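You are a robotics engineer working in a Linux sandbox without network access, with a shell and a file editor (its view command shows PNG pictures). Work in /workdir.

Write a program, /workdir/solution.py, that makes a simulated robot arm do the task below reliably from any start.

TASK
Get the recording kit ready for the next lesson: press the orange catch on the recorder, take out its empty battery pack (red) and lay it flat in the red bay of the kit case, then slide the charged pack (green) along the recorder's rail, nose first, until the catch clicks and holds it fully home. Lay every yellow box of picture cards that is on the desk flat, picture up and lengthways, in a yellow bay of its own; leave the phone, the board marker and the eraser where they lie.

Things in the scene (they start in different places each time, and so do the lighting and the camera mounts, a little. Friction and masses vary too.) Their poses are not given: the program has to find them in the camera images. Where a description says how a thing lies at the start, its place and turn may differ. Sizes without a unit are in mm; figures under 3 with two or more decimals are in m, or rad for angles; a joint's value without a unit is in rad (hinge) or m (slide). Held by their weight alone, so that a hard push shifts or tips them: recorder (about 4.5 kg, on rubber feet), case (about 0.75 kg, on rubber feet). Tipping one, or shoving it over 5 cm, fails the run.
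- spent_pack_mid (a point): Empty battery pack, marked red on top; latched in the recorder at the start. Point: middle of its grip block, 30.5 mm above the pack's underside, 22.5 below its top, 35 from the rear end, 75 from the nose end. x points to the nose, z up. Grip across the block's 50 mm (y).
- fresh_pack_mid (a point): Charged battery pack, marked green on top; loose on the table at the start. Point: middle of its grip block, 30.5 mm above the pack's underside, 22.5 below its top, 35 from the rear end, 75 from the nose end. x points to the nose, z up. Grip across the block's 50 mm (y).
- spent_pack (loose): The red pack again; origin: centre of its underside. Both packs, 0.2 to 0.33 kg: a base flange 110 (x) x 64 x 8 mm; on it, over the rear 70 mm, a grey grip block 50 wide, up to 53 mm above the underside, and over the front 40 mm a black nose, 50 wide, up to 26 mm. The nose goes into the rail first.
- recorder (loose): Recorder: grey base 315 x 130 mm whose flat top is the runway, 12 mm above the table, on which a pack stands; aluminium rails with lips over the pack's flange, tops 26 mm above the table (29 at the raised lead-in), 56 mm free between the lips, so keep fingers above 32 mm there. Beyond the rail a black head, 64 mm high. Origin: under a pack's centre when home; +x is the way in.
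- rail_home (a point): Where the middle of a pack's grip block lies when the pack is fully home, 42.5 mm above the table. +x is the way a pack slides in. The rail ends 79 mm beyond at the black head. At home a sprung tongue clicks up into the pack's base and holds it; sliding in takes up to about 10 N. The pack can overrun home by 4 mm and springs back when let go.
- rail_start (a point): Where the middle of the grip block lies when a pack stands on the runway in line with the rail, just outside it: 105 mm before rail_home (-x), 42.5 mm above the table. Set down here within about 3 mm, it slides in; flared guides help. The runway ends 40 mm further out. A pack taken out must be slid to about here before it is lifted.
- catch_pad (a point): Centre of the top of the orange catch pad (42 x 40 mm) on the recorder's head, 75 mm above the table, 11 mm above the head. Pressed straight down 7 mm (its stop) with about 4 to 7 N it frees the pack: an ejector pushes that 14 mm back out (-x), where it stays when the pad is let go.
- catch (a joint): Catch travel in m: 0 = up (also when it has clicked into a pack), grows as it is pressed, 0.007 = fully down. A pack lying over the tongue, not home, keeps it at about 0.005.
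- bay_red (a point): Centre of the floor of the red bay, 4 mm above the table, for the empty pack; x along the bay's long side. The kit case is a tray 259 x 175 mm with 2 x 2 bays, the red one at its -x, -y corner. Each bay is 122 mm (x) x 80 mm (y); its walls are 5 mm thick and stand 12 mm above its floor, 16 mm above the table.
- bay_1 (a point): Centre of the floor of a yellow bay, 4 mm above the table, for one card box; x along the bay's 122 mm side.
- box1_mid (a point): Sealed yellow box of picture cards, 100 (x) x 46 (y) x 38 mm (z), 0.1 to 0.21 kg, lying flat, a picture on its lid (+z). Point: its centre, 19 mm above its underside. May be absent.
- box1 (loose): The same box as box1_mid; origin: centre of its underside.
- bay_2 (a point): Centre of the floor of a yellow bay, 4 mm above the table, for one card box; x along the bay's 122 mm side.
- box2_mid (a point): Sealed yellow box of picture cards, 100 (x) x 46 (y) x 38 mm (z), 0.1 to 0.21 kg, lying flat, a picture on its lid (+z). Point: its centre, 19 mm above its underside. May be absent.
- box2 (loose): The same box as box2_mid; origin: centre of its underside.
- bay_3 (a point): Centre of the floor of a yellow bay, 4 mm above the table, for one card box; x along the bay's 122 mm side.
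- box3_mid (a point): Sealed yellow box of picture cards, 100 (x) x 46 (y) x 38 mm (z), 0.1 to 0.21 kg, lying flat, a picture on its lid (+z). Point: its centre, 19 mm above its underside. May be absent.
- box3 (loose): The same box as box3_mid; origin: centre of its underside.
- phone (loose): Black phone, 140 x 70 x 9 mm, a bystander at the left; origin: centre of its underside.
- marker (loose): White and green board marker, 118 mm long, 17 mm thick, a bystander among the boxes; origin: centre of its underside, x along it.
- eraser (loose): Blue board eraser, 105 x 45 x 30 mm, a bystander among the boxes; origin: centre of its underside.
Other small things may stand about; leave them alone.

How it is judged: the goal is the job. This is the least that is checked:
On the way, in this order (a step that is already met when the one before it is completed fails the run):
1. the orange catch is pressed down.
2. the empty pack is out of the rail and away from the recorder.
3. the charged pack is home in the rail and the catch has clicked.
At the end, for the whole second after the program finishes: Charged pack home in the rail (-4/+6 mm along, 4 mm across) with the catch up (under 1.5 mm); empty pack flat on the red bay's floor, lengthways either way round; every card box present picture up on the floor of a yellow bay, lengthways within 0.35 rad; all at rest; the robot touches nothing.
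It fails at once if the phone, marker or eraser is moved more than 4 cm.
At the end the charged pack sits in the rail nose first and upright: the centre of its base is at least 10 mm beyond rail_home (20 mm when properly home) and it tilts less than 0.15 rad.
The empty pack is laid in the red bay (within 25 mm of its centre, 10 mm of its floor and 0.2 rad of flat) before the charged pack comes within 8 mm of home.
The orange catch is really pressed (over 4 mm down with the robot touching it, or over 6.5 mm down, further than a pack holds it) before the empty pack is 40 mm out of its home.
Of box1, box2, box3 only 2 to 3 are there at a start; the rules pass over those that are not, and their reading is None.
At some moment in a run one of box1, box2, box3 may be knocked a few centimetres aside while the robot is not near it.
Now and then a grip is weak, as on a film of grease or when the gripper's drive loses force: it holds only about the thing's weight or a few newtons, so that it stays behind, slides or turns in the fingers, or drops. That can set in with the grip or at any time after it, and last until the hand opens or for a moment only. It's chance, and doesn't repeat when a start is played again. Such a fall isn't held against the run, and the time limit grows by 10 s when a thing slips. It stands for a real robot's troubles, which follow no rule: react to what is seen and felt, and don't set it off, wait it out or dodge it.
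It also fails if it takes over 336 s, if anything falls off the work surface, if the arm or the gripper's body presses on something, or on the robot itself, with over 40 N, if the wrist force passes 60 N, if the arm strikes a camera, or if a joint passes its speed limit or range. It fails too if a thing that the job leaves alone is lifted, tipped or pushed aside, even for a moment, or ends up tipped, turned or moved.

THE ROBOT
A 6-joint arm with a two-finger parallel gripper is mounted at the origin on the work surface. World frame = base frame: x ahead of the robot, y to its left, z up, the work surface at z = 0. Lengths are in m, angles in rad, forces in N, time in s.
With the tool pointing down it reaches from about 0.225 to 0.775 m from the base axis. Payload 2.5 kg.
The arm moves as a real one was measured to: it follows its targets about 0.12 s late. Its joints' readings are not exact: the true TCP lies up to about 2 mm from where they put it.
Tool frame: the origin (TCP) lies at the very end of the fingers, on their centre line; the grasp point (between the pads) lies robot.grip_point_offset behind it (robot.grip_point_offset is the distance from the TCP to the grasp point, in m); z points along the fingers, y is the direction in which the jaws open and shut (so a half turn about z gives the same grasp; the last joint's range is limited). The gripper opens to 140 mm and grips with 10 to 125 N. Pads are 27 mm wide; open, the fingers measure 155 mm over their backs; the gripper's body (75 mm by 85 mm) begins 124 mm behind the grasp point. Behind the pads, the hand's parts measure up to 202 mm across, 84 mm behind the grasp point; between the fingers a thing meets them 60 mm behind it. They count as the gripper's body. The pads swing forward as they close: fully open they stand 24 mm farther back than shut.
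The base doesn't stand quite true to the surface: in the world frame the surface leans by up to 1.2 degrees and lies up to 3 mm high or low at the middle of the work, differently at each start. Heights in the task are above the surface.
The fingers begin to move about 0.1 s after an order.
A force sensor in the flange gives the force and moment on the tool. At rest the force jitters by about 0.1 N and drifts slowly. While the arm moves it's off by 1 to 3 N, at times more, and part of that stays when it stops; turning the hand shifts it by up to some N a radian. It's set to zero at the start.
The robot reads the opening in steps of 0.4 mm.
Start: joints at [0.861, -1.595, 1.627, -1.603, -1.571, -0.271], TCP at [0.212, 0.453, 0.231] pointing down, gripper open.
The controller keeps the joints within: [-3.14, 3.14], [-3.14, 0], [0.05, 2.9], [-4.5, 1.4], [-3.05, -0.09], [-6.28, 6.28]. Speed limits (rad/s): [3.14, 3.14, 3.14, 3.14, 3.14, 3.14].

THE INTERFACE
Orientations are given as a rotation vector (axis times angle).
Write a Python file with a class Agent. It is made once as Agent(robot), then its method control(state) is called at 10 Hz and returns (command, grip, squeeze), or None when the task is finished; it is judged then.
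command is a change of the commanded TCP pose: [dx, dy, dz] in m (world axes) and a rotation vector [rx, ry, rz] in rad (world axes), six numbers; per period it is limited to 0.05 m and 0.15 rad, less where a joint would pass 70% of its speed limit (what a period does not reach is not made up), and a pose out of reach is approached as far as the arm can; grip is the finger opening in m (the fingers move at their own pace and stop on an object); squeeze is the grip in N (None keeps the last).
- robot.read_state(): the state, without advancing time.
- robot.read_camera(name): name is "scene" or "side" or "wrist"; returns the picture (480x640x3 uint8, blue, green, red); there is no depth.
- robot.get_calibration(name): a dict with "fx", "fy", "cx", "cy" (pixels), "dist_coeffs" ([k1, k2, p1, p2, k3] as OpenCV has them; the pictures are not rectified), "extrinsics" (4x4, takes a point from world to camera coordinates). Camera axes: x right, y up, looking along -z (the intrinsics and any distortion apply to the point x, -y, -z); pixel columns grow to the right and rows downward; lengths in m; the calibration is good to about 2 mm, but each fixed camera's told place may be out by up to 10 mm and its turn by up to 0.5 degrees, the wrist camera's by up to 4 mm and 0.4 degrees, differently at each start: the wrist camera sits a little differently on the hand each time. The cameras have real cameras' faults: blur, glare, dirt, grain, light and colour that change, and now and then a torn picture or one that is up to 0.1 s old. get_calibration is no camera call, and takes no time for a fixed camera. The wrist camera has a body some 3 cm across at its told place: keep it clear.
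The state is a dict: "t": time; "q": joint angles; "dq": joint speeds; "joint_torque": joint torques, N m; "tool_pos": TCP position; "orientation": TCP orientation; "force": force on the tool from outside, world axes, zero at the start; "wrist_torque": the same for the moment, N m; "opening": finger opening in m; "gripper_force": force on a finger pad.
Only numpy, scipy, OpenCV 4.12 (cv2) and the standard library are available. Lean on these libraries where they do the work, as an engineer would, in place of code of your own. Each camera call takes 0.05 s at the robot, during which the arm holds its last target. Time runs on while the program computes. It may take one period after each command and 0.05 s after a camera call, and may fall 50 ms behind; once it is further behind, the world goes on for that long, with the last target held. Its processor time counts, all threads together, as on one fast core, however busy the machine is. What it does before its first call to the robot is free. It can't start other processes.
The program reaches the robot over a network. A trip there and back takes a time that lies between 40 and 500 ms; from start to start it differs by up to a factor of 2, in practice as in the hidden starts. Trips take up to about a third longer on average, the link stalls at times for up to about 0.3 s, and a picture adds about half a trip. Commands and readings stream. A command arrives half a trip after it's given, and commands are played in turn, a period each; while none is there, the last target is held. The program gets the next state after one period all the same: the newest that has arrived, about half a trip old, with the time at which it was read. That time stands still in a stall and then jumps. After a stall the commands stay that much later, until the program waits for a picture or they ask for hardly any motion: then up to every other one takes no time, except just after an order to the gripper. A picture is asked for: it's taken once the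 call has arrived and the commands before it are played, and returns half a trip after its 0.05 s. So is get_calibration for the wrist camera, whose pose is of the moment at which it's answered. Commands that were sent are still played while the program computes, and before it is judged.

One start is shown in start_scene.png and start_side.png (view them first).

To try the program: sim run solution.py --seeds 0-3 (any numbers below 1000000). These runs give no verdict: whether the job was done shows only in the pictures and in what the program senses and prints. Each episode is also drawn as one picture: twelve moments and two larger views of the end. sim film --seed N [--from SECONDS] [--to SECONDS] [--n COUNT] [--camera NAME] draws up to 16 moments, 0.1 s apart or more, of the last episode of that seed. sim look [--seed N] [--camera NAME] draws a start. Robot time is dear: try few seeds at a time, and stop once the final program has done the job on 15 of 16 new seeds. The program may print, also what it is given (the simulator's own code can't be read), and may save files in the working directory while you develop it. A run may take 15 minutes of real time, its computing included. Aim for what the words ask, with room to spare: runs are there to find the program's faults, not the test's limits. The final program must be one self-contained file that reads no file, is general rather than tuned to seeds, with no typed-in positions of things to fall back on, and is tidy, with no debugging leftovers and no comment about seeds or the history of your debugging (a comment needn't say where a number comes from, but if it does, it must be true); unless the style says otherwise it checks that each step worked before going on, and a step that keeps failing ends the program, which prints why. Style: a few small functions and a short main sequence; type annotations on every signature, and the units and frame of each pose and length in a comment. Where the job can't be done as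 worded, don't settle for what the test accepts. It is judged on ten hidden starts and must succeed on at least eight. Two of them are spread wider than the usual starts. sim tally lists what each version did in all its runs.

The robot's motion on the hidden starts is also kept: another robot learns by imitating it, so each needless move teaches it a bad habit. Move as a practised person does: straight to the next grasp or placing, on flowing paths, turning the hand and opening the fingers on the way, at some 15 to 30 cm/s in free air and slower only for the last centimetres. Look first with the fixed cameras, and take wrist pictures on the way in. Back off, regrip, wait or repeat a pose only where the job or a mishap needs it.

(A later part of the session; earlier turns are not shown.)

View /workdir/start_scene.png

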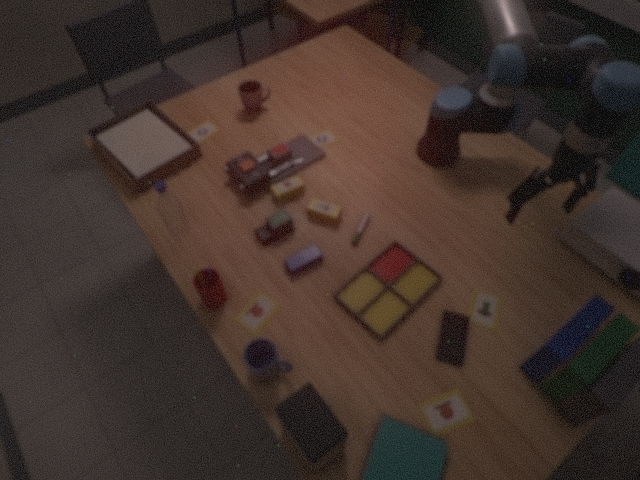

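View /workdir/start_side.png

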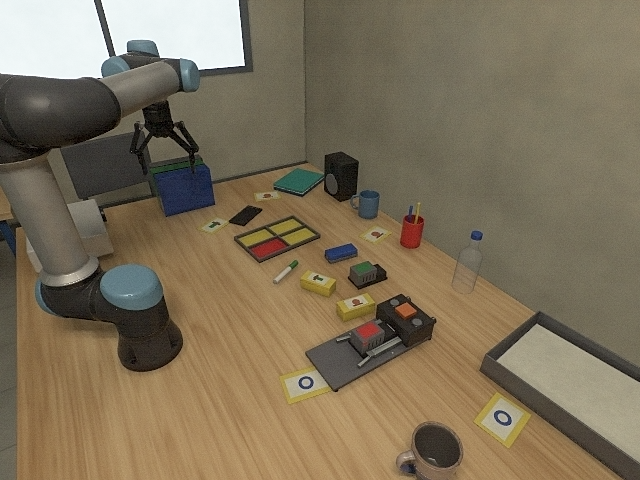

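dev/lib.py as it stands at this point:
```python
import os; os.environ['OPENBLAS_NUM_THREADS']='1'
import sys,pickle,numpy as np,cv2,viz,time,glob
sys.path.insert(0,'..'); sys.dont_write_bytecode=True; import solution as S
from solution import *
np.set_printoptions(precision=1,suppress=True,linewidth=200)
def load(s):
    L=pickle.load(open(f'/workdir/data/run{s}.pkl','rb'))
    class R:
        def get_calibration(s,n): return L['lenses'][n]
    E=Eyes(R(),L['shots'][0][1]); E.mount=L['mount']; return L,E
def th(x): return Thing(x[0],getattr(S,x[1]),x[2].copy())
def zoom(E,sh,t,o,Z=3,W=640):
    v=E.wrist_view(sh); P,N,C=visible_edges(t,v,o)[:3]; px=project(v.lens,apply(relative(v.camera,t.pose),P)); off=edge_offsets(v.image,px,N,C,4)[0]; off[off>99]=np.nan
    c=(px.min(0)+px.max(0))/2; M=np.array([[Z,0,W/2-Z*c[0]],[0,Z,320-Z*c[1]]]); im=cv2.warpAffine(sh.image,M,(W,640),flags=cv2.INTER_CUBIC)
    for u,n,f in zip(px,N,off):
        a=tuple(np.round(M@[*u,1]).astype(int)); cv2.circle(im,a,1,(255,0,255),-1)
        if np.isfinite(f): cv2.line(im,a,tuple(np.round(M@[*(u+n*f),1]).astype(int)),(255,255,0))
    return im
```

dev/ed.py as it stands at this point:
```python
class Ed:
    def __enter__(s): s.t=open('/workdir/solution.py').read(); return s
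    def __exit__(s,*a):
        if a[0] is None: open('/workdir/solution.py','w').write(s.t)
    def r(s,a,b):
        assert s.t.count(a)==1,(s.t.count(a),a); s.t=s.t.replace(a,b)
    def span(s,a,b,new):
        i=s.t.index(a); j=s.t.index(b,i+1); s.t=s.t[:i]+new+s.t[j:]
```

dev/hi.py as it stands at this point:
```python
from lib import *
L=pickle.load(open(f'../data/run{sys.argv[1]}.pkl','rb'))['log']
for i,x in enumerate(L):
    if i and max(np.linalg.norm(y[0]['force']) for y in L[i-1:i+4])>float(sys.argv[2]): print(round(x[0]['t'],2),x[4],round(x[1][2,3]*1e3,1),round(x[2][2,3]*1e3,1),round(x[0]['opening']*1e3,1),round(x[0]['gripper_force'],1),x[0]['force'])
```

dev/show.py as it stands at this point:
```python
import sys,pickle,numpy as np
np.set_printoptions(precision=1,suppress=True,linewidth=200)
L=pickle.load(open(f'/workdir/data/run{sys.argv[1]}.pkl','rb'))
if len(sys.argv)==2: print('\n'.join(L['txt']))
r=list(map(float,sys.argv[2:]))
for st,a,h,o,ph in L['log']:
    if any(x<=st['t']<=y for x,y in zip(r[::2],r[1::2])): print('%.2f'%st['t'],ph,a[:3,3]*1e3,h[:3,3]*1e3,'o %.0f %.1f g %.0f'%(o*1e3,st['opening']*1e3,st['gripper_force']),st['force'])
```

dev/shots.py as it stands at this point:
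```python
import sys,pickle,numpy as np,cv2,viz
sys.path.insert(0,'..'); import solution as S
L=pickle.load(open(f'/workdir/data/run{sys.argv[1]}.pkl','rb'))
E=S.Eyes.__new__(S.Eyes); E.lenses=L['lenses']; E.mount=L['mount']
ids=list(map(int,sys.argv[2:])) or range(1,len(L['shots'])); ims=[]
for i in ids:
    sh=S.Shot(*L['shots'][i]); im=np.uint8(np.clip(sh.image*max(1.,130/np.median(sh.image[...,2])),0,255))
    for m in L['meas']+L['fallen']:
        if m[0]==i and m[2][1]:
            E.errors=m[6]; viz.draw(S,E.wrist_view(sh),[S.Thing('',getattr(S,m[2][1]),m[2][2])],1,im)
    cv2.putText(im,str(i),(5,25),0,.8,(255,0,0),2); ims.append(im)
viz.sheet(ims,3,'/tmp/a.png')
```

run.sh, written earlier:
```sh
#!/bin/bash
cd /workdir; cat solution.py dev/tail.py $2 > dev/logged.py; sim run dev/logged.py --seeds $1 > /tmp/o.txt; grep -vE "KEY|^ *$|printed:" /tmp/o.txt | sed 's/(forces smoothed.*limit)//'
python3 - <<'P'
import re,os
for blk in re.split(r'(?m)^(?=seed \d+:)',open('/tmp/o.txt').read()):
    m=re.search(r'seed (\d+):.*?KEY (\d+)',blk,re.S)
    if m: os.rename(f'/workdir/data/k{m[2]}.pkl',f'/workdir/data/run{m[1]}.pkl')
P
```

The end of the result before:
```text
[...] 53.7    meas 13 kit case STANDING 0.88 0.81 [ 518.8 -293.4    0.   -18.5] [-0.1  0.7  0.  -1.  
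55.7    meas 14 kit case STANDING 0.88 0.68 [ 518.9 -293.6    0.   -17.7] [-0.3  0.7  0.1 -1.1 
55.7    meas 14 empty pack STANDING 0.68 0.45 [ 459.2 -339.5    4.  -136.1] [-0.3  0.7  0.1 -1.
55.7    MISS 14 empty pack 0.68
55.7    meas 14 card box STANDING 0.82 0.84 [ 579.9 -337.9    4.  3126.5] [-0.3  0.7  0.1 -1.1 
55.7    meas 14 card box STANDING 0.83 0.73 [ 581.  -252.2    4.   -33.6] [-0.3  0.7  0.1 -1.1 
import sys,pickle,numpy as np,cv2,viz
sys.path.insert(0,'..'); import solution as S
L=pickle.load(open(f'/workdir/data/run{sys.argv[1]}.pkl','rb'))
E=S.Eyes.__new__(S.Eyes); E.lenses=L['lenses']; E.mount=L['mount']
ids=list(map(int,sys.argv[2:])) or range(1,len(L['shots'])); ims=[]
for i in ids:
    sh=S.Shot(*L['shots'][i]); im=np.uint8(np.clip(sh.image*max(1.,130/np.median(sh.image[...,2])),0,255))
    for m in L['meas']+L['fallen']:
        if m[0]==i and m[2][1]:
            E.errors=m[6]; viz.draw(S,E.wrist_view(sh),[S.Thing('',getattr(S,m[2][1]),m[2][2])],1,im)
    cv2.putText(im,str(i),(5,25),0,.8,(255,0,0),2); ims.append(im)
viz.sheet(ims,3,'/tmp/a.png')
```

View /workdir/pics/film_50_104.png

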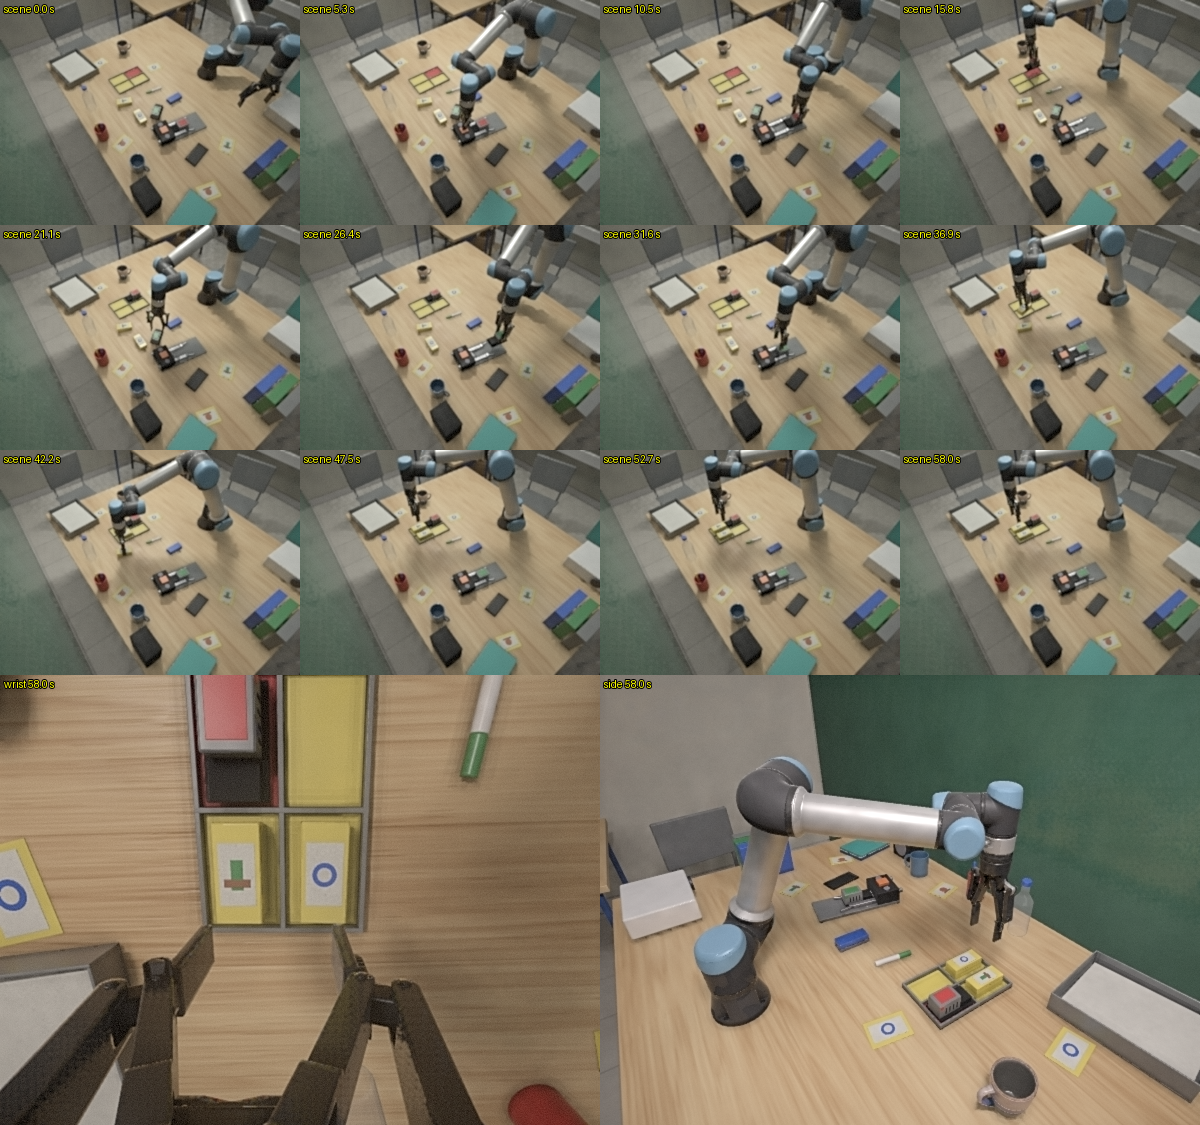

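```bash
cd /workdir/dev && python3 - <<'E'
from lib import *
L,E=load(104)
for h in (.155,.19,.21,.23):
  for dx in (.075,.085,.095,.105,.115):
    cam=pose_of(-dx,0,h)@E.mount
    print(h,dx,project(E.lenses['wrist'],apply(np.linalg.inv(cam),np.array([[.119,.07,.057],[-.119,.04,.004],[-.119,.04,.057],[-dx+.013,.03,h+.004]])))[:,1])
for m in L['meas']:
    if m[0]==10 and m[1][1]=='SPENT_PACK':
        E.errors=m[5]; t=Thing('',SPENT_PACK,pose_of(.454,-.336,.004,-.019)); print(E.measure(t,Shot(*L['shots'][10]),[th(x) for x in m[3]],STANDING),coordinates(t.pose)*1e3)
E
```

```text
0.155 0.075 [ -9.1 272.8 292.1 266.5]
0.155 0.085 [-24.5 263.4 281.5 266.5]
0.155 0.095 [-40.2 253.9 270.7 266.5]
0.155 0.105 [-56.3 244.3 259.8 266.5]
0.155 0.115 [-72.6 234.5 248.7 266.5]
0.19 0.075 [  7.  262.5 278.7 266.5]
0.19 0.085 [ -6.6 253.8 269.  266.5]
0.19 0.095 [-20.4 245.  259.1 266.5]
0.19 0.105 [-34.4 236.1 249.1 266.5]
0.19 0.115 [-48.8 227.1 238.9 266.5]
0.21 0.075 [ 14.7 257.3 272.1 266.5]
0.21 0.085 [  2.  249.  262.8 266.5]
0.21 0.095 [-10.9 240.5 253.4 266.5]
0.21 0.105 [-24.  232.  243.8 266.5]
0.21 0.115 [-37.4 223.4 234.1 266.5]
0.23 0.075 [ 21.6 252.6 266.1 266.5]
0.23 0.085 [  9.7 244.5 257.2 266.5]
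0.23 0.095 [ -2.5 236.4 248.1 266.5]
0.23 0.105 [-14.8 228.2 239.  266.5]
0.23 0.115 [-27.3 219.9 229.7 266.5]
0.4537146883209816 [ 458.3 -338.     4.  -131.1    0.     0. ]
```

```bash
cd /workdir/dev && python3 - <<'E'
from ed import Ed
with Ed() as e:
    e.r('''@ pose_of(-0.085)
    shot = yield from approach(arm, desk, above, arm.opening)''','''@ pose_of(-0.045)
    shot = yield from approach(arm, desk, above, WIDE_OPEN)''')
E
md5sum ../solution.py; ./run.sh 106-109
```

```text
0382bf522253cc7e480edb57f46b36cc  ../solution.py
seed 106: ran (64.7 s, 1.94 s of it while the program computed)
  peaks : {'wrist_N': 10.88, 'joint_speed': 0.51}
    END home [-1.5  0.  -0. ] [   1.1    1.1 3134.5] [  8.9   9.9 -68.9] [0.2 1.1 2.5] [1.9 0.5 3.8]
    40.1 !FAIL lay
    40.1 !FAIL stow_box
seed 107: ran (53.29 s, 3.17 s of it while the program computed)
  peaks : {'wrist_N': 15.96, 'joint_speed': 0.47}
    END home [-1.9  0.  -0. ] [10.  16.2 -1.3] [-0.8  1.5 -0.7] [1.1 0.1 2.7]
    11.2 !HELD 3 empty pack True [ 5.5 -0.  -0.6 -0.   0.   0. ]
seed 108: ran (48.87 s, 1.53 s of it while the program computed)
  peaks : {'wrist_N': 26.8, 'joint_speed': 0.55}
    END home [-1.1  0.   0. ] [    0.8    -0.5 -3135.6] [    1.      0.6 -3137.2] [ 2.4 -0.3  0.1]
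seed 109: ran (59.98 s, 1.73 s of it while the program computed)
  peaks : {'wrist_N': 35.26, 'joint_speed': 0.49}
    END home [-1.2  0.   0. ] [-0.1  0.1  2.1] [-0.2 -0.5 -4.7] [0.9 0.2 0.3]
seed 106 drawn, picture: /workdir/pics/film_54_106.png
seed 107 drawn, picture: /workdir/pics/film_54_107.png
seed 108 drawn, picture: /workdir/pics/film_54_108.png
seed 109 drawn, picture: /workdir/pics/film_54_109.png
4 run
```

```bash
cd /workdir/dev && for s in 108 109; do python3 hi.py $s 17; echo; done; for s in 106 107 109; do python3 show.py $s | cut -c1-85 | tail -n +22; echo; done; cat > ends.py <<'E'
import sys,glob,cv2,numpy as np,os
ims=[cv2.imread(max(glob.glob(f'/workdir/pics/film_*_{s}.png'),key=os.path.getmtime))[675:] for s in sys.argv[1:]]
cv2.imwrite('/tmp/a.png',np.vstack(ims))
E
python3 ends.py 106 107 108 109
```

View /tmp/a.png

```text
44.23 lay 24.5 33.2 45.1 12.7 [ 0.7 -1.2 -1.9]
44.32 release 24.5 29.8 45.1 12.7 [ 1.2 -1.3 -2.5]
44.4 release 24.5 27.2 45.1 12.7 [ 0.9 -1.2 -2. ]
44.51 release 24.5 25.4 45.1 14.4 [-4.9  4.9 19.1]
44.62  24.8 25.3 45.1 14.9 [-6.6  5.8 25.4]
44.71  28.5 25.0 53.3 0.0 [ 1.4 -1.5  0.7]

34.38 insert_fresh 38.8 49.6 49.2 21.8 [ 1.6  1.2 -2.1]
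34.48 insert_fresh 38.7 45.6 49.2 21.8 [ 1.   0.5 -2.9]
34.58 insert_fresh 38.6 42.2 49.2 21.8 [ 1.6  1.3 -2.7]
34.68 insert_fresh 41.4 40.8 49.2 24.5 [-4.8  4.  25.9]
34.77 insert_fresh 41.1 40.6 49.2 24.9 [-7.3  4.2 32.4]
34.88 insert_fresh 41.1 40.6 49.2 24.9 [-7.9  2.5 32.2]
34.98 insert_fresh 41.1 40.6 49.2 25.1 [-8.3  2.3 34.7]
35.07 insert_fresh 41.3 40.8 49.2 23.5 [-4.   0.1 15.1]

25.5    meas 6 charged pack STANDING 0.96 0.96 [ 500.9   43.9    0.  1797.9] [-0.4 -0
25.5 > grip charged pack
26.9 > insert_fresh charged pack
29.4 > check_hold charged pack recorder
30.1    meas 7 recorder STANDING 0.96 0.94 [ 498.3 -293.6    0.   -12.5] [-0.4 -0.5 -
30.1    meas 7 charged pack HELD 0.96 0.95 [ 0.  0.  0. -0.  0.  0.] [-0.4 -0.5 -1.4 
33.6 > release
34.0 > locate charged pack
35.5    meas 8 recorder STANDING 0.96 0.88 [ 498.8 -293.7    0.   -13.8] [-0.4 -0.5 -
35.5    meas 8 charged pack STANDING 0.96 0.98 [ 497.2 -293.5   12.    -9.2] [-0.4 -0
35.5 > locate card box
37.5    meas 9 card box STANDING 0.77 0.71 [ 471.1  -96.1    0.  -185.8] [-0.4 -0.5 -
37.5 > grip card box
39.0 > stow_box card box
39.0 > lay card box
39.8 > release
40.1 !FAIL lay
40.1 !FAIL stow_box
40.1 > locate card box
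41.4    meas 10 card box STANDING 0.75 0.87 [ 471.4  -95.5    0.  -187.4] [-0.4 -0.5 
41.4 > grip card box
42.9 > stow_box card box
42.9 > lay card box
46.2 > release
46.5 > locate card box
48.6    meas 11 card box STANDING 0.83 0.82 [ 690.7  153.9    0.  2712. ] [-0.4 -0.5 
48.6    meas 11 card box STANDING 0.81 0.63 [ 623.3   50.9    0.  1410. ] [-0.4 -0.5 
48.6 > grip card box
50.2 > stow_box card box
50.2 > lay card box
53.1 > release
53.4 > locate card box
56.0    meas 12 card box STANDING 0.76 0.89 [ 624.2   49.1    0.  1400.7] [-0.4 -0.5 
56.0 > grip card box
57.5 > stow_box card box
57.5 > lay card box
60.9 > release
62.9    meas 13 kit case STANDING 0.76 0.80 [486.  320.9   0.  -84.7] [-0.7 -0.6 -1.3
62.9    meas 13 empty pack STANDING 0.88 0.90 [421.1 284.2   4.  -80.9] [-0.7 -0.6 -1
62.9    meas 13 card box STANDING 0.88 0.82 [ 554.   358.9    4.  3049.7] [-0.7 -0.6 
62.9    meas 13 card box STANDING 0.84 1.00 [ 555.4  282.3    4.  -153.6] [-0.7 -0.6 
62.9    meas 13 card box STANDING 0.79 0.76 [426.6 369.7   4.  -82.3] [-0.7 -0.6 -1.3

22.6 > locate charged pack
23.8    meas 6 charged pack STANDING 0.95 0.94 [ 521.1  -51.2    0.  2616.1] [-1.2 -1
23.8 > grip charged pack
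25.3 > insert_fresh charged pack
28.4 > check_hold charged pack recorder
29.0    meas 7 recorder STANDING 0.95 0.90 [570.  228.6   0.  126.5] [-1.3 -1.   1.  
29.0    meas 7 charged pack HELD 0.95 0.75 [ 0.  0. -0. -0.  0.  0.] [-1.3 -1.   1.  
33.8 > release
34.1 > locate charged pack
35.5    meas 8 recorder STANDING 0.95 0.94 [571.2 227.4   0.  126.3] [-1.3 -1.   1.  
35.5    meas 8 charged pack STANDING 0.95 0.72 [569.1 228.4  12.  137.7] [-1.3 -1.   
35.5 > locate card box
37.4    meas 9 card box STANDING 0.80 0.83 [485.9  71.7   0.  276.4] [-1.3 -1.   1.  
37.4 > grip card box
39.0 > stow_box card box
39.0 > lay card box
42.1 > release
42.4 > locate card box
44.3    meas 10 card box STANDING 0.82 0.63 [ 653.  -138.6    0.  1028.9] [-1.3 -1.  
44.3 > grip card box
46.0 > stow_box card box
46.0 > lay card box
48.9 > release
51.1    meas 11 kit case STANDING 0.82 0.68 [ 431.9 -296.2    0.   161.1] [-1.3 -1.1 
51.1    meas 11 empty pack STANDING 0.84 0.81 [ 377.2 -348.1    4.   163.7] [-1.3 -1.
51.1    meas 11 card box STANDING 0.84 1.00 [ 508.7 -310.4    4.   159.7] [-1.3 -1.1 
51.1    meas 11 card box STANDING 0.81 0.80 [ 486.7 -242.7    4.   160.3] [-1.3 -1.1 

27.4    meas 6 charged pack STANDING 0.89 0.86 [ 655.4  157.4    0.  2203.5] [ -3.6  
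27.4 > grip charged pack
29.0 > insert_fresh charged pack
32.1 > check_hold charged pack recorder
32.9    meas 7 recorder STANDING 0.89 0.93 [ 422.5 -314.1    0.   -80.1] [ -3.6  -1.5
32.9    meas 7 charged pack HELD 0.89 0.90 [ 0.  0.  0. -0.  0.  0.] [ -3.6  -1.5  -1
36.4 > release
36.7 > locate charged pack
38.2    meas 8 recorder STANDING 0.89 0.93 [ 423.1 -314.2    0.   -79.7] [ -3.5  -1.5
38.2    meas 8 charged pack STANDING 0.89 0.78 [ 421.9 -314.3   12.   -71.2] [ -3.5  
38.2 > locate card box
40.9    meas 9 card box STANDING 0.78 0.78 [ 422.1 -111.1    0.  1442.2] [ -3.5  -1.5
40.9 > grip card box
42.7 > stow_box card box
42.7 > lay card box
46.5 > release
46.8 > locate card box
49.6    meas 10 card box STANDING 0.81 0.84 [468.2   8.    0.   82.3] [ -3.5  -1.5  -
49.6 > grip card box
51.2 > stow_box card box
51.2 > lay card box
54.9 > release
57.2    meas 11 kit case STANDING 0.81 0.76 [449.  421.6   0.    3.9] [ -3.3  -1.5  -
57.2    meas 11 empty pack STANDING 0.89 0.82 [386.5 379.1   4.    4.2] [ -3.3  -1.5 
57.2    meas 11 card box STANDING 0.86 0.84 [512.2 464.5   4.    6. ] [ -3.3  -1.5  -
57.2    meas 11 card box STANDING 0.83 0.82 [512.4 378.9   4.   -0.9] [ -3.3  -1.5  -
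```

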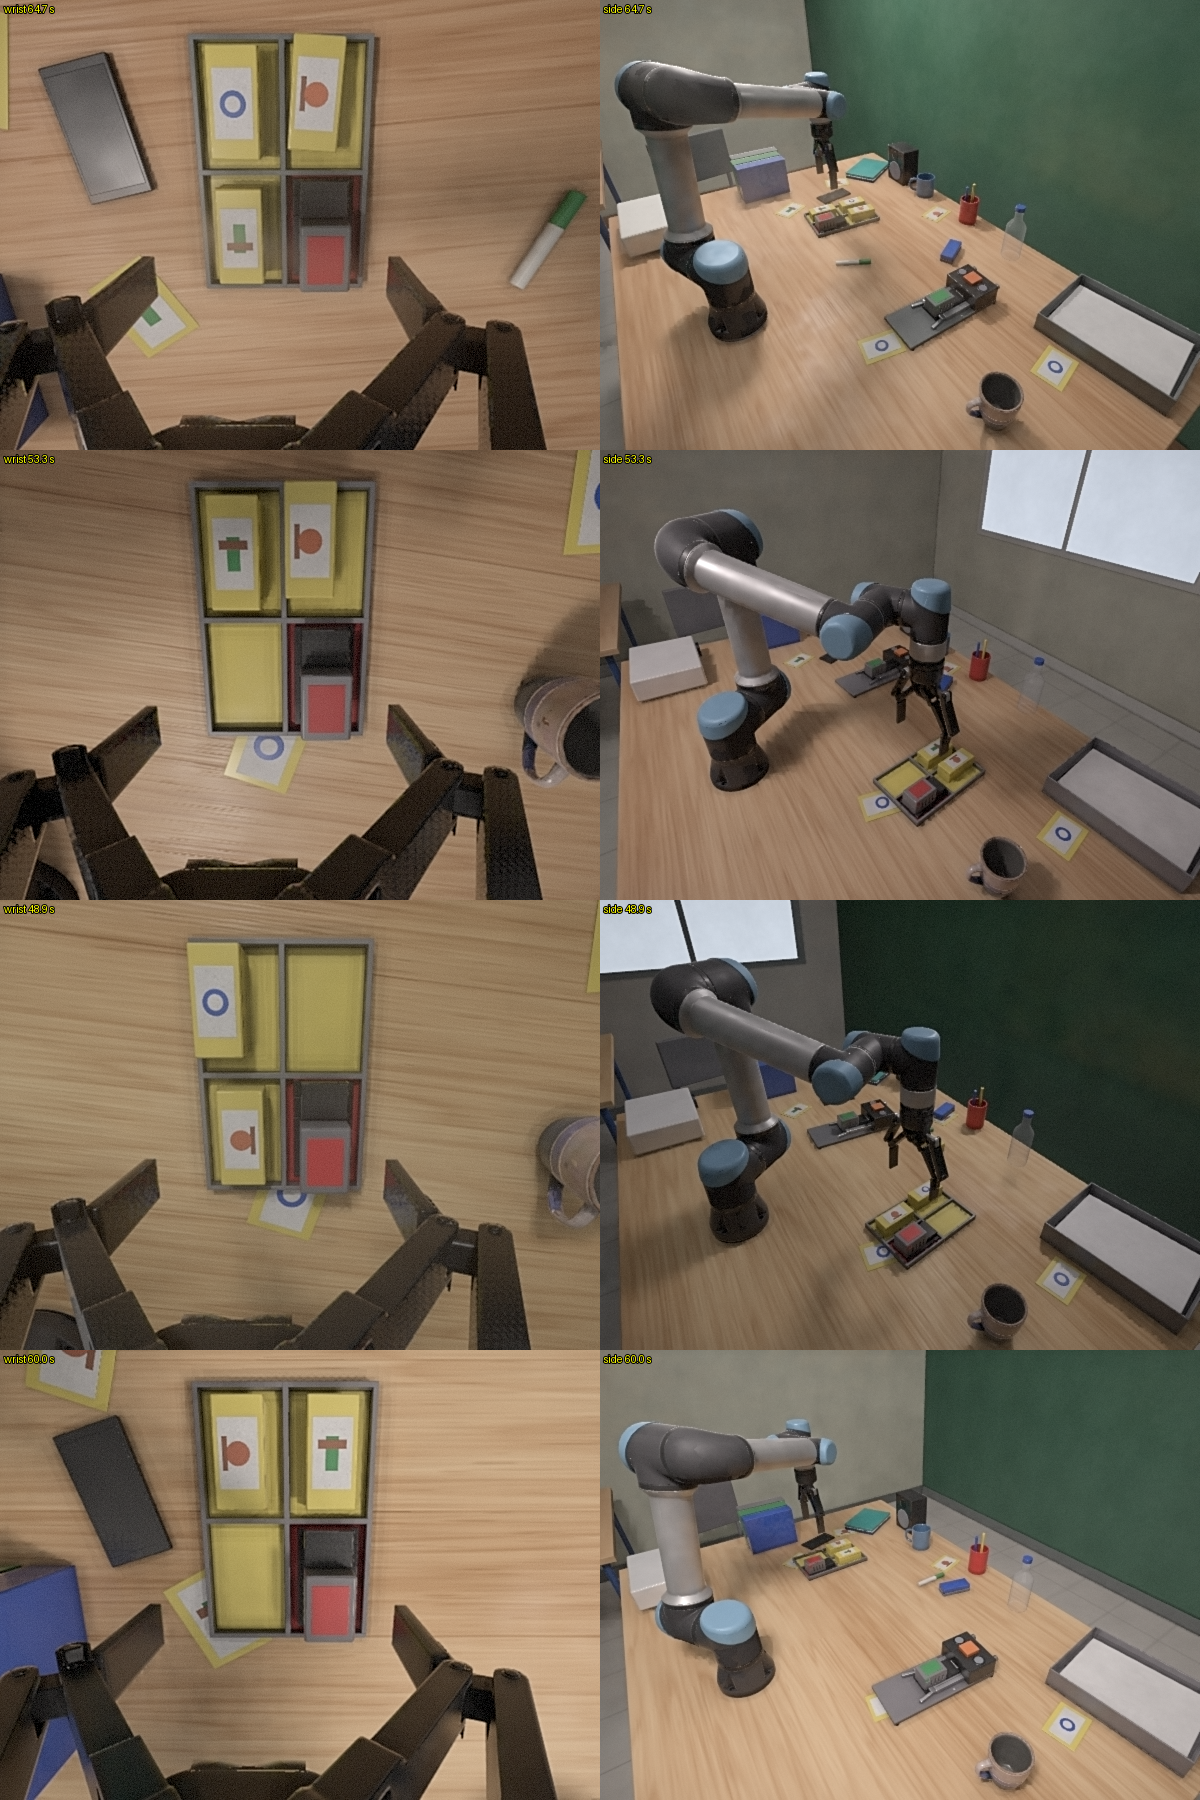

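```bash
cd /workdir/dev && python3 show.py 108 | cut -c1-85 | tail -18; python3 shots.py 108 8 9 10; cd ..; sim film --seed 107 --from 41.9 --to 49.4 --n 16 --camera side;  sim film --seed 108 --from 44.3 --to 48.8 --n 12 --camera wrist
```

```text
30.5    meas 7 recorder STANDING 0.90 0.87 [477.4 250.6   0.  -69.9] [-0.   1.2  2.6 
30.5    meas 7 charged pack STANDING 0.90 0.88 [476.3 251.5  12.  -57.2] [-0.1  1.2  
30.5 > locate card box
32.7    meas 8 card box STANDING 0.84 0.98 [ 534.4   64.2    0.  1950.2] [-0.1  1.2  
32.7 > grip card box
34.2 > stow_box card box
34.2 > lay card box
37.3 > release
37.6 > locate card box
39.8    meas 9 card box STANDING 0.76 0.73 [ 443.6  -25.9    0.  2709.9] [-0.1  1.2  
39.8 > grip card box
41.5 > stow_box card box
41.5 > lay card box
44.3 > release
46.4    meas 10 kit case STANDING 0.76 0.79 [ 420.9 -274.7    0.   123.9] [-0.1  1.2 
46.4    meas 10 empty pack STANDING 0.91 0.88 [ 365.5 -324.7    4.   124. ] [-0.1  1.
46.4    meas 10 card box STANDING 0.81 0.75 [  353.5  -240.7     4.  -3011.7] [-0.1  
46.4    meas 10 card box STANDING 0.90 0.84 [  479.5  -223.9     4.  -3013.3] [-0.1  
picture: /workdir/pics/part_5_107.png
picture: /workdir/pics/part_6_108.png
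```

View /workdir/pics/part_6_108.png

View /workdir/pics/part_5_107.png

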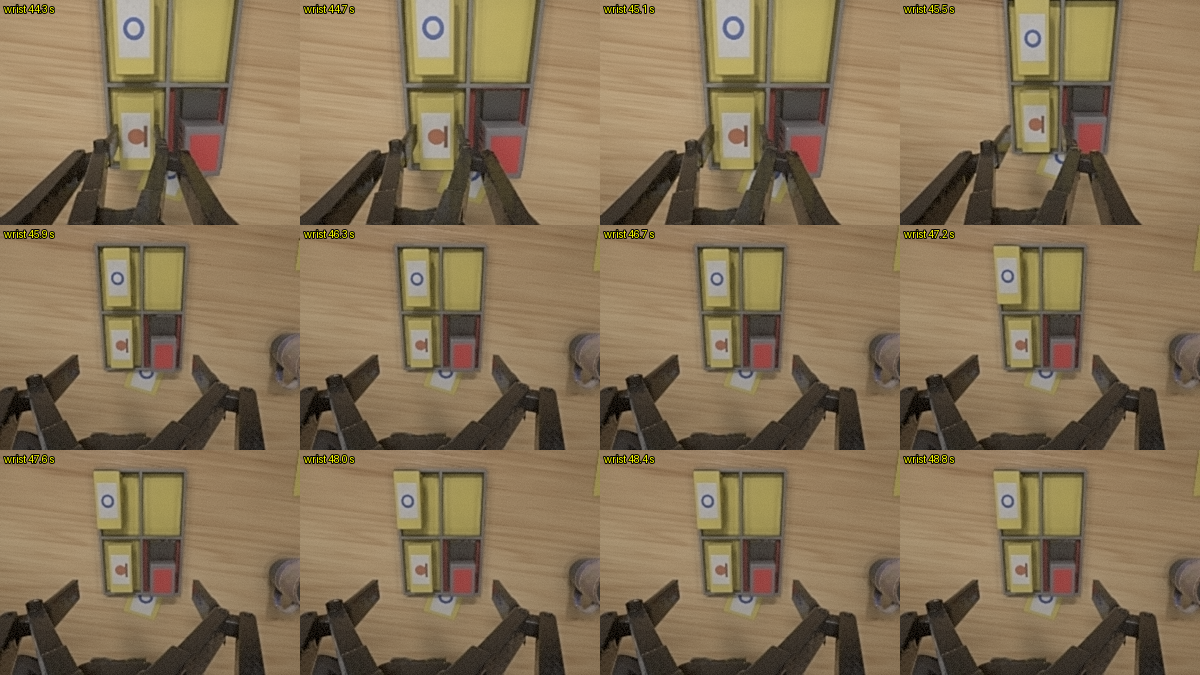

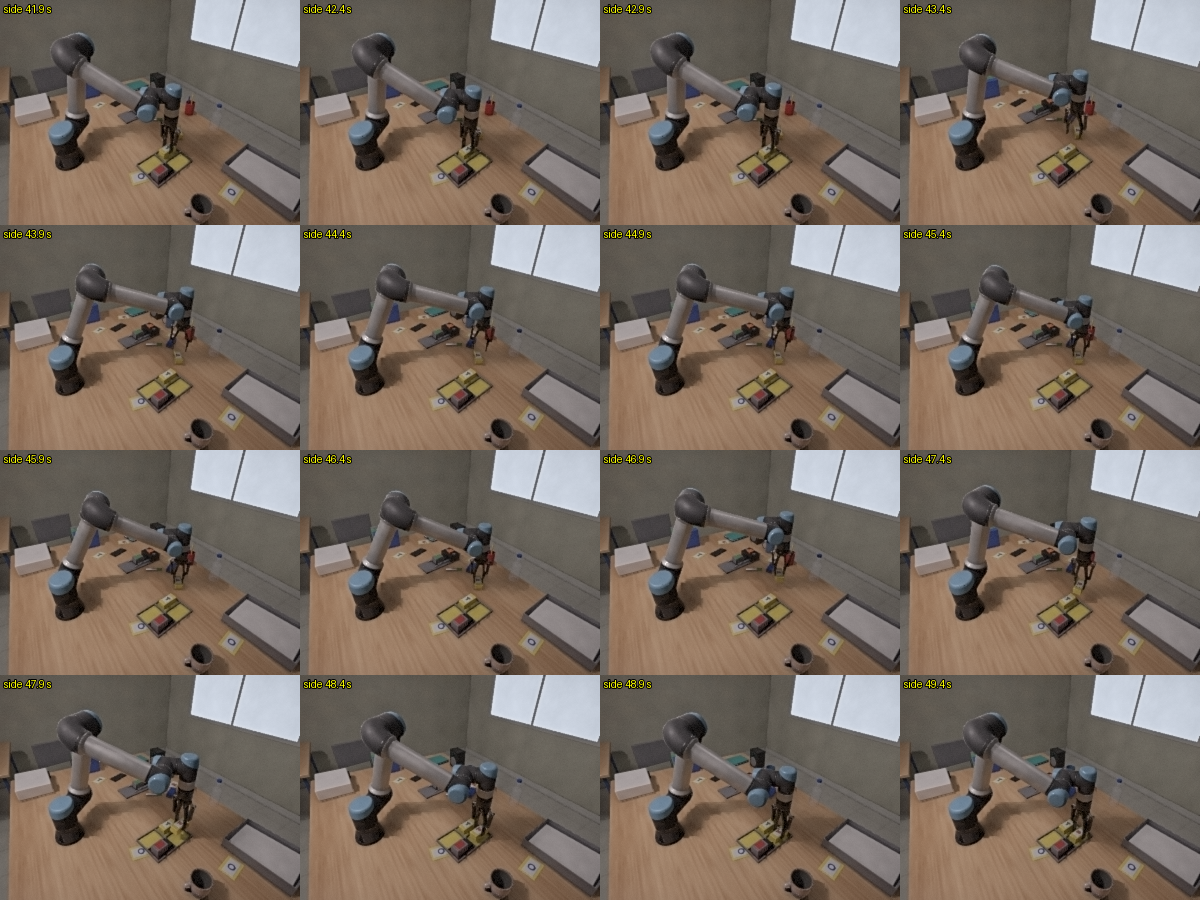

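```bash
cd /workdir; sim film --seed 107 --from 48.9 --to 50.7 --n 8 --camera wrist; sim film --seed 106 --from 46.2 --to 61.9 --n 16 --camera wrist; cd dev; cat > t11.py <<'E'
from lib import *
for s in [4,5,6,7,8,9,10]+list(range(100,110)):
    L,E=load(s); o=[]
    for m in L['meas']:
        if m[4]=='HELD':
            E.errors=m[5]; t=th(m[1]); b=t.pose.copy(); sh=Shot(*L['shots'][m[0]]); ot=[th(x) for x in m[3]]
            h=E.measure(t,sh,ot,HELD); r=E.measure(t,sh,ot,SLID); o.append('%.2f %.2f %s'%(h,r,relative(b,t.pose)[[0,2],3]*1e3))
    f=[x[0]['force'] for x in L['log'] if x[4]=='insert_fresh']; g=[x[0]['gripper_force'] for x in L['log'] if x[4]=='insert_fresh']
    print(s,o,round(max(x[2] for x in f)),np.round(g[5::8],1))
E
python3 t11.py
```

```text
picture: /workdir/pics/part_7_107.png
picture: /workdir/pics/part_8_106.png
4 ['0.84 0.85 [-0.9 -0.5]', '0.69 0.93 [-0.7 -7.1]', '0.87 0.81 [-1.1 -1.5]'] 6 [21.  21.1 21.  21.  21.1 21.  21.4]
5 ['0.90 0.89 [-1.1 -0.3]', '0.88 0.88 [-1.2 -0.5]', '0.84 0.90 [-1.1 -1.6]'] 7 [20.9 21.  21.  21.  21.  21.1 21.7]
6 ['0.79 0.85 [1.5 1.3]', '0.85 0.93 [-0.5 -3.6]', '0.84 0.85 [-0.4  0.6]'] 9 [21.2 21.2 21.2 21.2 21.2 21.4 21.7]
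7 ['0.95 0.90 [1.8 2.6]', '0.78 0.81 [1.6 2.8]', '0.95 0.75 [-0.8 -0.8]'] 6 [21.  21.1 21.1 21.1 21.1 21.1 21.4]
8 ['0.89 0.89 [1.  2.2]', '0.86 0.83 [-1.1 -0.2]', '0.89 0.94 [ 0.2 -2.9]'] 38 [20.8 21.2 23.5 23.5 23.5 23.5 23.5 23.9 24.5]
9 ['0.85 0.85 [-0.8  0.7]', '0.85 0.91 [-1.4 -3.1]', '0.96 0.95 [ 1.1 -0.5]'] 8 [20.9 20.9 20.9 20.9 20.9 20.9 21.4 21.8]
10 ['0.86 0.78 [-1.2  2.3]', '0.93 0.84 [-1.4 -2.8]', '0.92 0.92 [0. 0.]'] 8 [21.2 21.2 21.2 21.2 21.2 21.2 21.5 22.1]
100 ['0.86 0.90 [1.8 3.7]', '0.81 0.81 [-0.8 -0.3]', '0.89 0.87 [-0.2 -0.1]'] 8 [21.1 21.1 21.1 21.1 21.1 21.1 21.4 21.6]
101 ['0.76 0.92 [1.2 2.3]', '0.81 0.81 [-0.4 -2.7]', '0.94 0.94 [0.8 2.1]'] 4 [21.4 21.4 21.4 21.4 21.4 21.4 21.4 22. ]
102 ['0.86 0.95 [0.5 1.7]', '0.86 0.86 [-0.7  0.3]', '0.87 0.94 [-1.2 -2. ]'] 12 [ 9.2 21.3 21.1 21.1 21.1 21.1 21.1 21.1 21.9]
103 ['0.71 0.89 [1.2 2.3]', '0.79 0.79 [-0.6  0.4]', '0.85 0.84 [0.6 0.6]'] 6 [20.3 20.4 20.4 20.4 20.4 20.4 20.9 21. ]
104 ['0.91 0.86 [-0.   2.3]', '0.86 0.85 [0.9 3.6]', '0.95 0.95 [0.4 1.2]'] 8 [21.5 21.5 21.5 21.5 21.5 21.5 21.7 22.4]
105 ['0.85 0.90 [1.7 4.4]', '0.76 0.97 [1.6 3.7]', '0.88 0.95 [-1.1 -0.6]'] 5 [21.2 21.3 21.3 21.3 21.3 21.3 21.3 21.3]
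106 ['0.87 0.91 [0.5 1.8]', '0.86 0.86 [-0.9  0.2]', '0.95 0.95 [0.4 0. ]'] 9 [ 6.5 21.  21.1 21.1 21.1 21.1 21.6 21.3]
107 ['0.61 0.59 [-0.5  2. ]', '0.97 0.95 [ 0.5 -2.6]', '0.75 0.73 [-1.4  0.6]'] 8 [12.1 21.5 21.5 21.4 21.4 21.5 21.5 22.1 22.5]
108 ['0.96 0.98 [1.7 2.9]', '0.91 0.91 [1.5 2.7]', '0.85 0.86 [1.1 3.4]'] 2 [21.1 21.2 21.1 21.1 21.1 21.1 20.8 21.4]
109 ['0.85 0.91 [1.7 3.9]', '0.87 0.87 [-0.8  0.4]', '0.90 0.89 [ 0.3 -1.3]'] 35 [21.5 21.5 21.8 21.9 21.8 21.8 21.8 24.9 22.1]
```

View /workdir/pics/part_7_107.png

View /workdir/pics/part_8_106.png

```bash
cd /workdir/dev; python3 show.py 109 33.8 36.8 | tail -32; python3 show.py 109 | grep meas | cut -c1-170 | head -14
```

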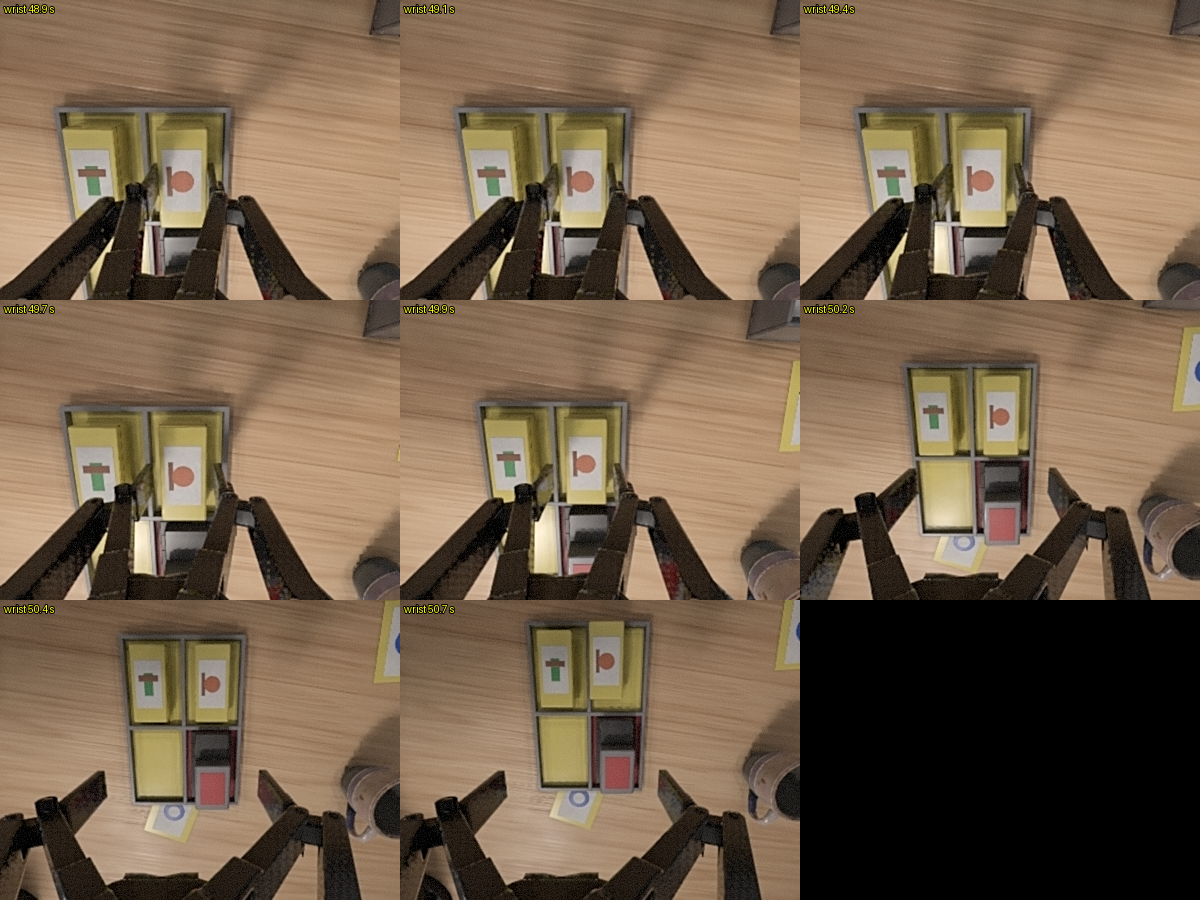

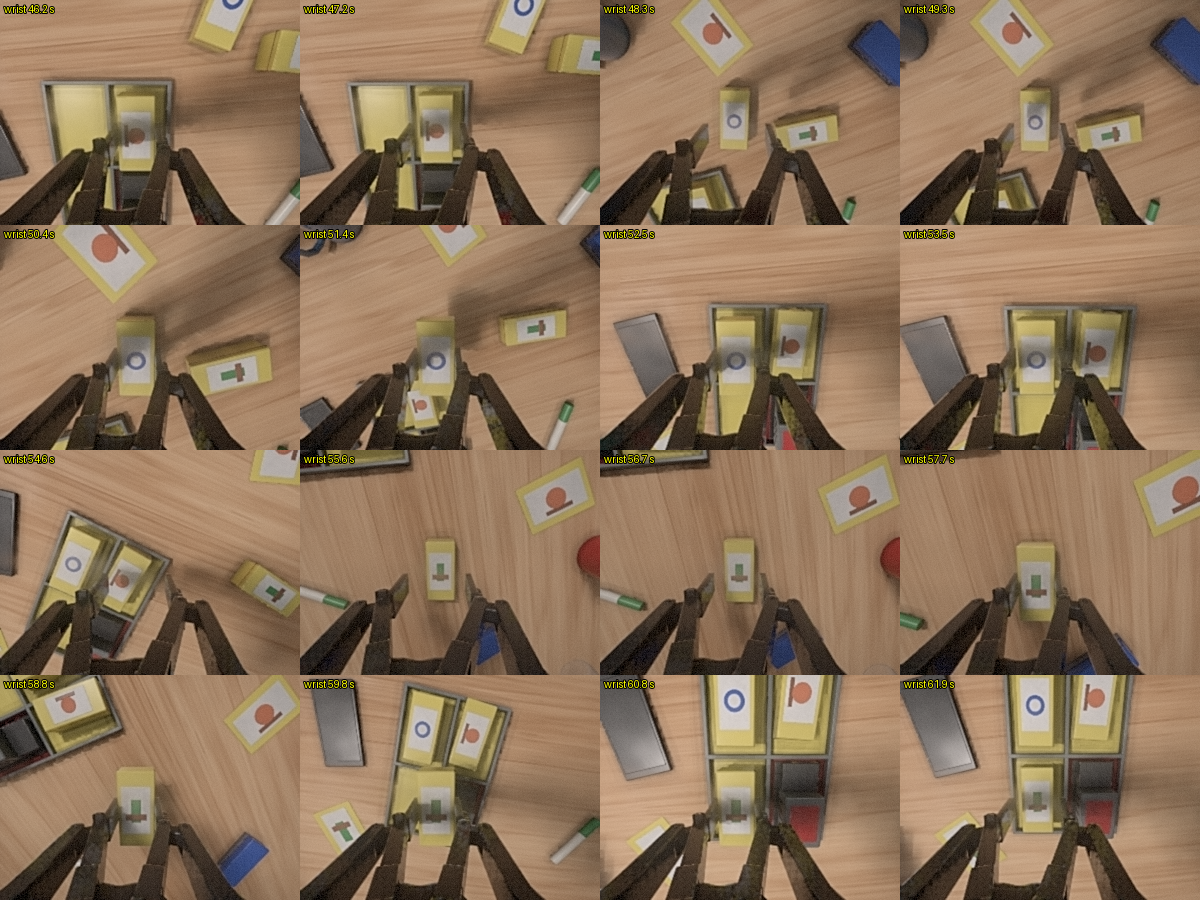

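```text
33.88 insert_fresh [ 294.9 -303.9   50.2] [ 294.7 -303.7   84.9] o 46 49.2 g 22 [ 1.   0.  -1.8]
33.97 insert_fresh [ 294.9 -303.9   46.2] [ 294.7 -303.7   75.9] o 46 49.2 g 22 [ 1.1  1.6 -2.5]
34.08 insert_fresh [ 295.2 -303.9   42.4] [ 294.8 -303.7   65.6] o 46 49.2 g 22 [ 0.8  0.7 -2.6]
34.18 insert_fresh [ 296.7 -304.1   39.9] [ 294.8 -303.7   58.8] o 46 49.2 g 22 [ 1.   0.6 -2.3]
34.28 insert_fresh [ 299.8 -304.3   39. ] [ 294.8 -303.7   53.8] o 46 49.2 g 22 [ 1.5  0.7 -2.3]
34.38 insert_fresh [ 303.7 -304.6   38.8] [ 294.8 -303.7   49.6] o 46 49.2 g 22 [ 1.6  1.2 -2.1]
34.48 insert_fresh [ 307.7 -304.9   38.7] [ 294.9 -303.7   45.6] o 46 49.2 g 22 [ 1.   0.5 -2.9]
34.58 insert_fresh [ 311.8 -305.3   38.6] [ 295.6 -303.8   42.2] o 46 49.2 g 22 [ 1.6  1.3 -2.7]
34.68 insert_fresh [ 316.7 -305.7   41.4] [ 297.5 -304.7   40.8] o 46 49.2 g 24 [-4.8  4.  25.9]
34.77 insert_fresh [ 324.6 -306.3   41.1] [ 300.3 -305.7   40.6] o 46 49.2 g 25 [-7.3  4.2 32.4]
34.88 insert_fresh [ 335.4 -307.2   41.1] [ 304.1 -306.4   40.6] o 46 49.2 g 25 [-7.9  2.5 32.2]
34.98 insert_fresh [ 347.3 -308.2   41.1] [ 308.  -306.9   40.6] o 46 49.2 g 25 [-8.3  2.3 34.7]
35.07 insert_fresh [ 359.3 -309.1   41.3] [ 311.9 -306.8   40.8] o 46 49.2 g 24 [-4.   0.1 15.1]
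35.18 insert_fresh [ 371.2 -310.1   41.3] [ 317.8 -306.    41.1] o 46 49.2 g 22 [-0.6  0.9 -0.6]
35.27 insert_fresh [ 382.6 -311.    41.3] [ 324.9 -306.5   41.1] o 46 49.2 g 22 [-0.4  1.5  0.7]
35.37 insert_fresh [ 391.6 -311.7   41.3] [ 334.2 -307.3   41.2] o 46 49.2 g 22 [-1.8  0.8 -0.2]
35.48 insert_fresh [ 397.3 -312.2   41.3] [ 346.6 -308.3   41.2] o 46 49.2 g 22 [ 0.2  1.6 -0.3]
35.58 insert_fresh [ 401.5 -312.5   41.3] [ 358.5 -309.2   41.2] o 46 49.2 g 22 [ 0.7  1.  -0.6]
35.68 insert_fresh [ 405.4 -312.8   41.3] [ 371.3 -310.2   41.3] o 46 49.2 g 22 [ 0.5  1.8 -0.5]
35.77 insert_fresh [ 409.4 -313.1   41.3] [ 381.2 -311.    41.3] o 46 49.2 g 22 [-1.3  1.2  0.7]
35.88 insert_fresh [ 412.8 -313.4   41.3] [ 390.1 -311.8   41.2] o 46 49.2 g 22 [-0.8 -0.1 -0.6]
35.98 insert_fresh [ 414.6 -313.6   41.3] [ 396.8 -312.2   41.3] o 46 49.2 g 22 [1.  1.6 0.1]
36.08 insert_fresh [ 415.1 -313.6   41.7] [ 401.  -312.6   41.2] o 46 49.2 g 23 [-4.6  2.3  4.2]
36.17 insert_fresh [ 415.1 -313.6   41.7] [ 404.6 -312.9   41.2] o 46 49.2 g 23 [-6.3  3.1  4.2]
36.28 insert_fresh [ 415.1 -313.6   41.7] [ 408.7 -313.2   41.3] o 46 49.2 g 23 [-6.6  2.2  5.5]
36.38 release [ 415.1 -313.6   41.7] [ 411.6 -313.4   41.3] o 64 49.2 g 23 [-6.3  2.6  5.3]
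36.48 release [ 415.1 -313.6   41.7] [ 413.6 -313.6   41.3] o 64 49.2 g 22 [-6.   2.3  3.8]
36.58 release [ 415.1 -313.6   41.7] [ 414.2 -313.6   41.5] o 64 49.2 g 22 [-5.3  1.8  2.1]
36.68 locate [ 415.1 -313.6   42. ] [ 414.4 -313.7   41.5] o 64 49.2 g 22 [-5.4  1.6  1.3]
36.78 locate [ 415.1 -313.6   45.8] [ 414.4 -313.6   41.5] o 64 51.5 g 0 [ 2.2  1.4 -0.2]
0.2    meas 0 hand FIXED 0.00 1.00 [ 212.4  452.6  231.2 1132. ] [-3.7 -1.3 -1.1 -0.3  1.1 -0.3  0.   0.   0. ]
6.2    meas 1 recorder STANDING 0.77 0.78 [ 422.7 -314.1    0.   -81.7] [ -3.6  -1.2  -1.2  -0.2   1.3  -0.6   1.5  -2.9 -15.2]
10.1    meas 2 recorder STANDING 0.77 0.91 [ 422.5 -314.     0.   -80.7] [ -3.6  -1.2  -1.2  -0.2   1.3  -0.7   1.6  -3.  -15.5]
10.1    meas 2 empty pack STANDING 0.77 0.92 [ 406.6 -311.9   12.   -60.6] [ -3.6  -1.2  -1.2  -0.2   1.3  -0.7   1.6  -3.  -15.5]
13.9    meas 3 recorder STANDING 0.77 0.96 [ 422.  -313.7    0.   -78.7] [ -3.6  -1.1  -1.2  -0.2   1.3  -1.2   1.6  -1.9 -16. ]
13.9    meas 3 empty pack HELD 0.77 0.85 [-0.  0.  0. -0.  0. -0.] [ -3.6  -1.1  -1.2  -0.2   1.3  -1.2   1.6  -1.9 -16. ]
18.1    meas 4 kit case STANDING 0.89 0.73 [448.6 421.6   0.    2.8] [ -3.8  -1.1  -1.2  -0.4   0.6  -1.2   1.3  -2.7 -17.1]
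18.1    meas 4 empty pack HELD 0.89 0.87 [ 0.  0.  0.  0.  0. -0.] [ -3.8  -1.1  -1.2  -0.4   0.6  -1.2   1.3  -2.7 -17.1]
23.4    meas 5 charged pack STANDING 0.88 0.83 [ 650.5  159.1    0.  2075.8] [ -3.7  -1.4  -1.2  -0.3   0.9   0.3   1.8  -6.5 -16.8]
27.4    meas 6 charged pack STANDING 0.89 0.86 [ 655.4  157.4    0.  2203.5] [ -3.6  -1.5  -1.2  -0.2   1.5   0.8   1.9  -8.  -16.6]
32.9    meas 7 recorder STANDING 0.89 0.93 [ 422.5 -314.1    0.   -80.1] [ -3.6  -1.5  -1.2  -0.2   1.6   0.7   2.   -7.7 -16.7]
32.9    meas 7 charged pack HELD 0.89 0.90 [ 0.  0.  0. -0.  0.  0.] [ -3.6  -1.5  -1.2  -0.2   1.6   0.7   2.   -7.7 -16.7]
38.2    meas 8 recorder STANDING 0.89 0.93 [ 423.1 -314.2    0.   -79.7] [ -3.5  -1.5  -1.2  -0.2   1.7   0.7   2.   -7.7 -16.8]
38.2    meas 8 charged pack STANDING 0.89 0.78 [ 421.9 -314.3   12.   -71.2] [ -3.5  -1.5  -1.2  -0.2   1.8   0.8   2.   -7.4 -16.8]
```

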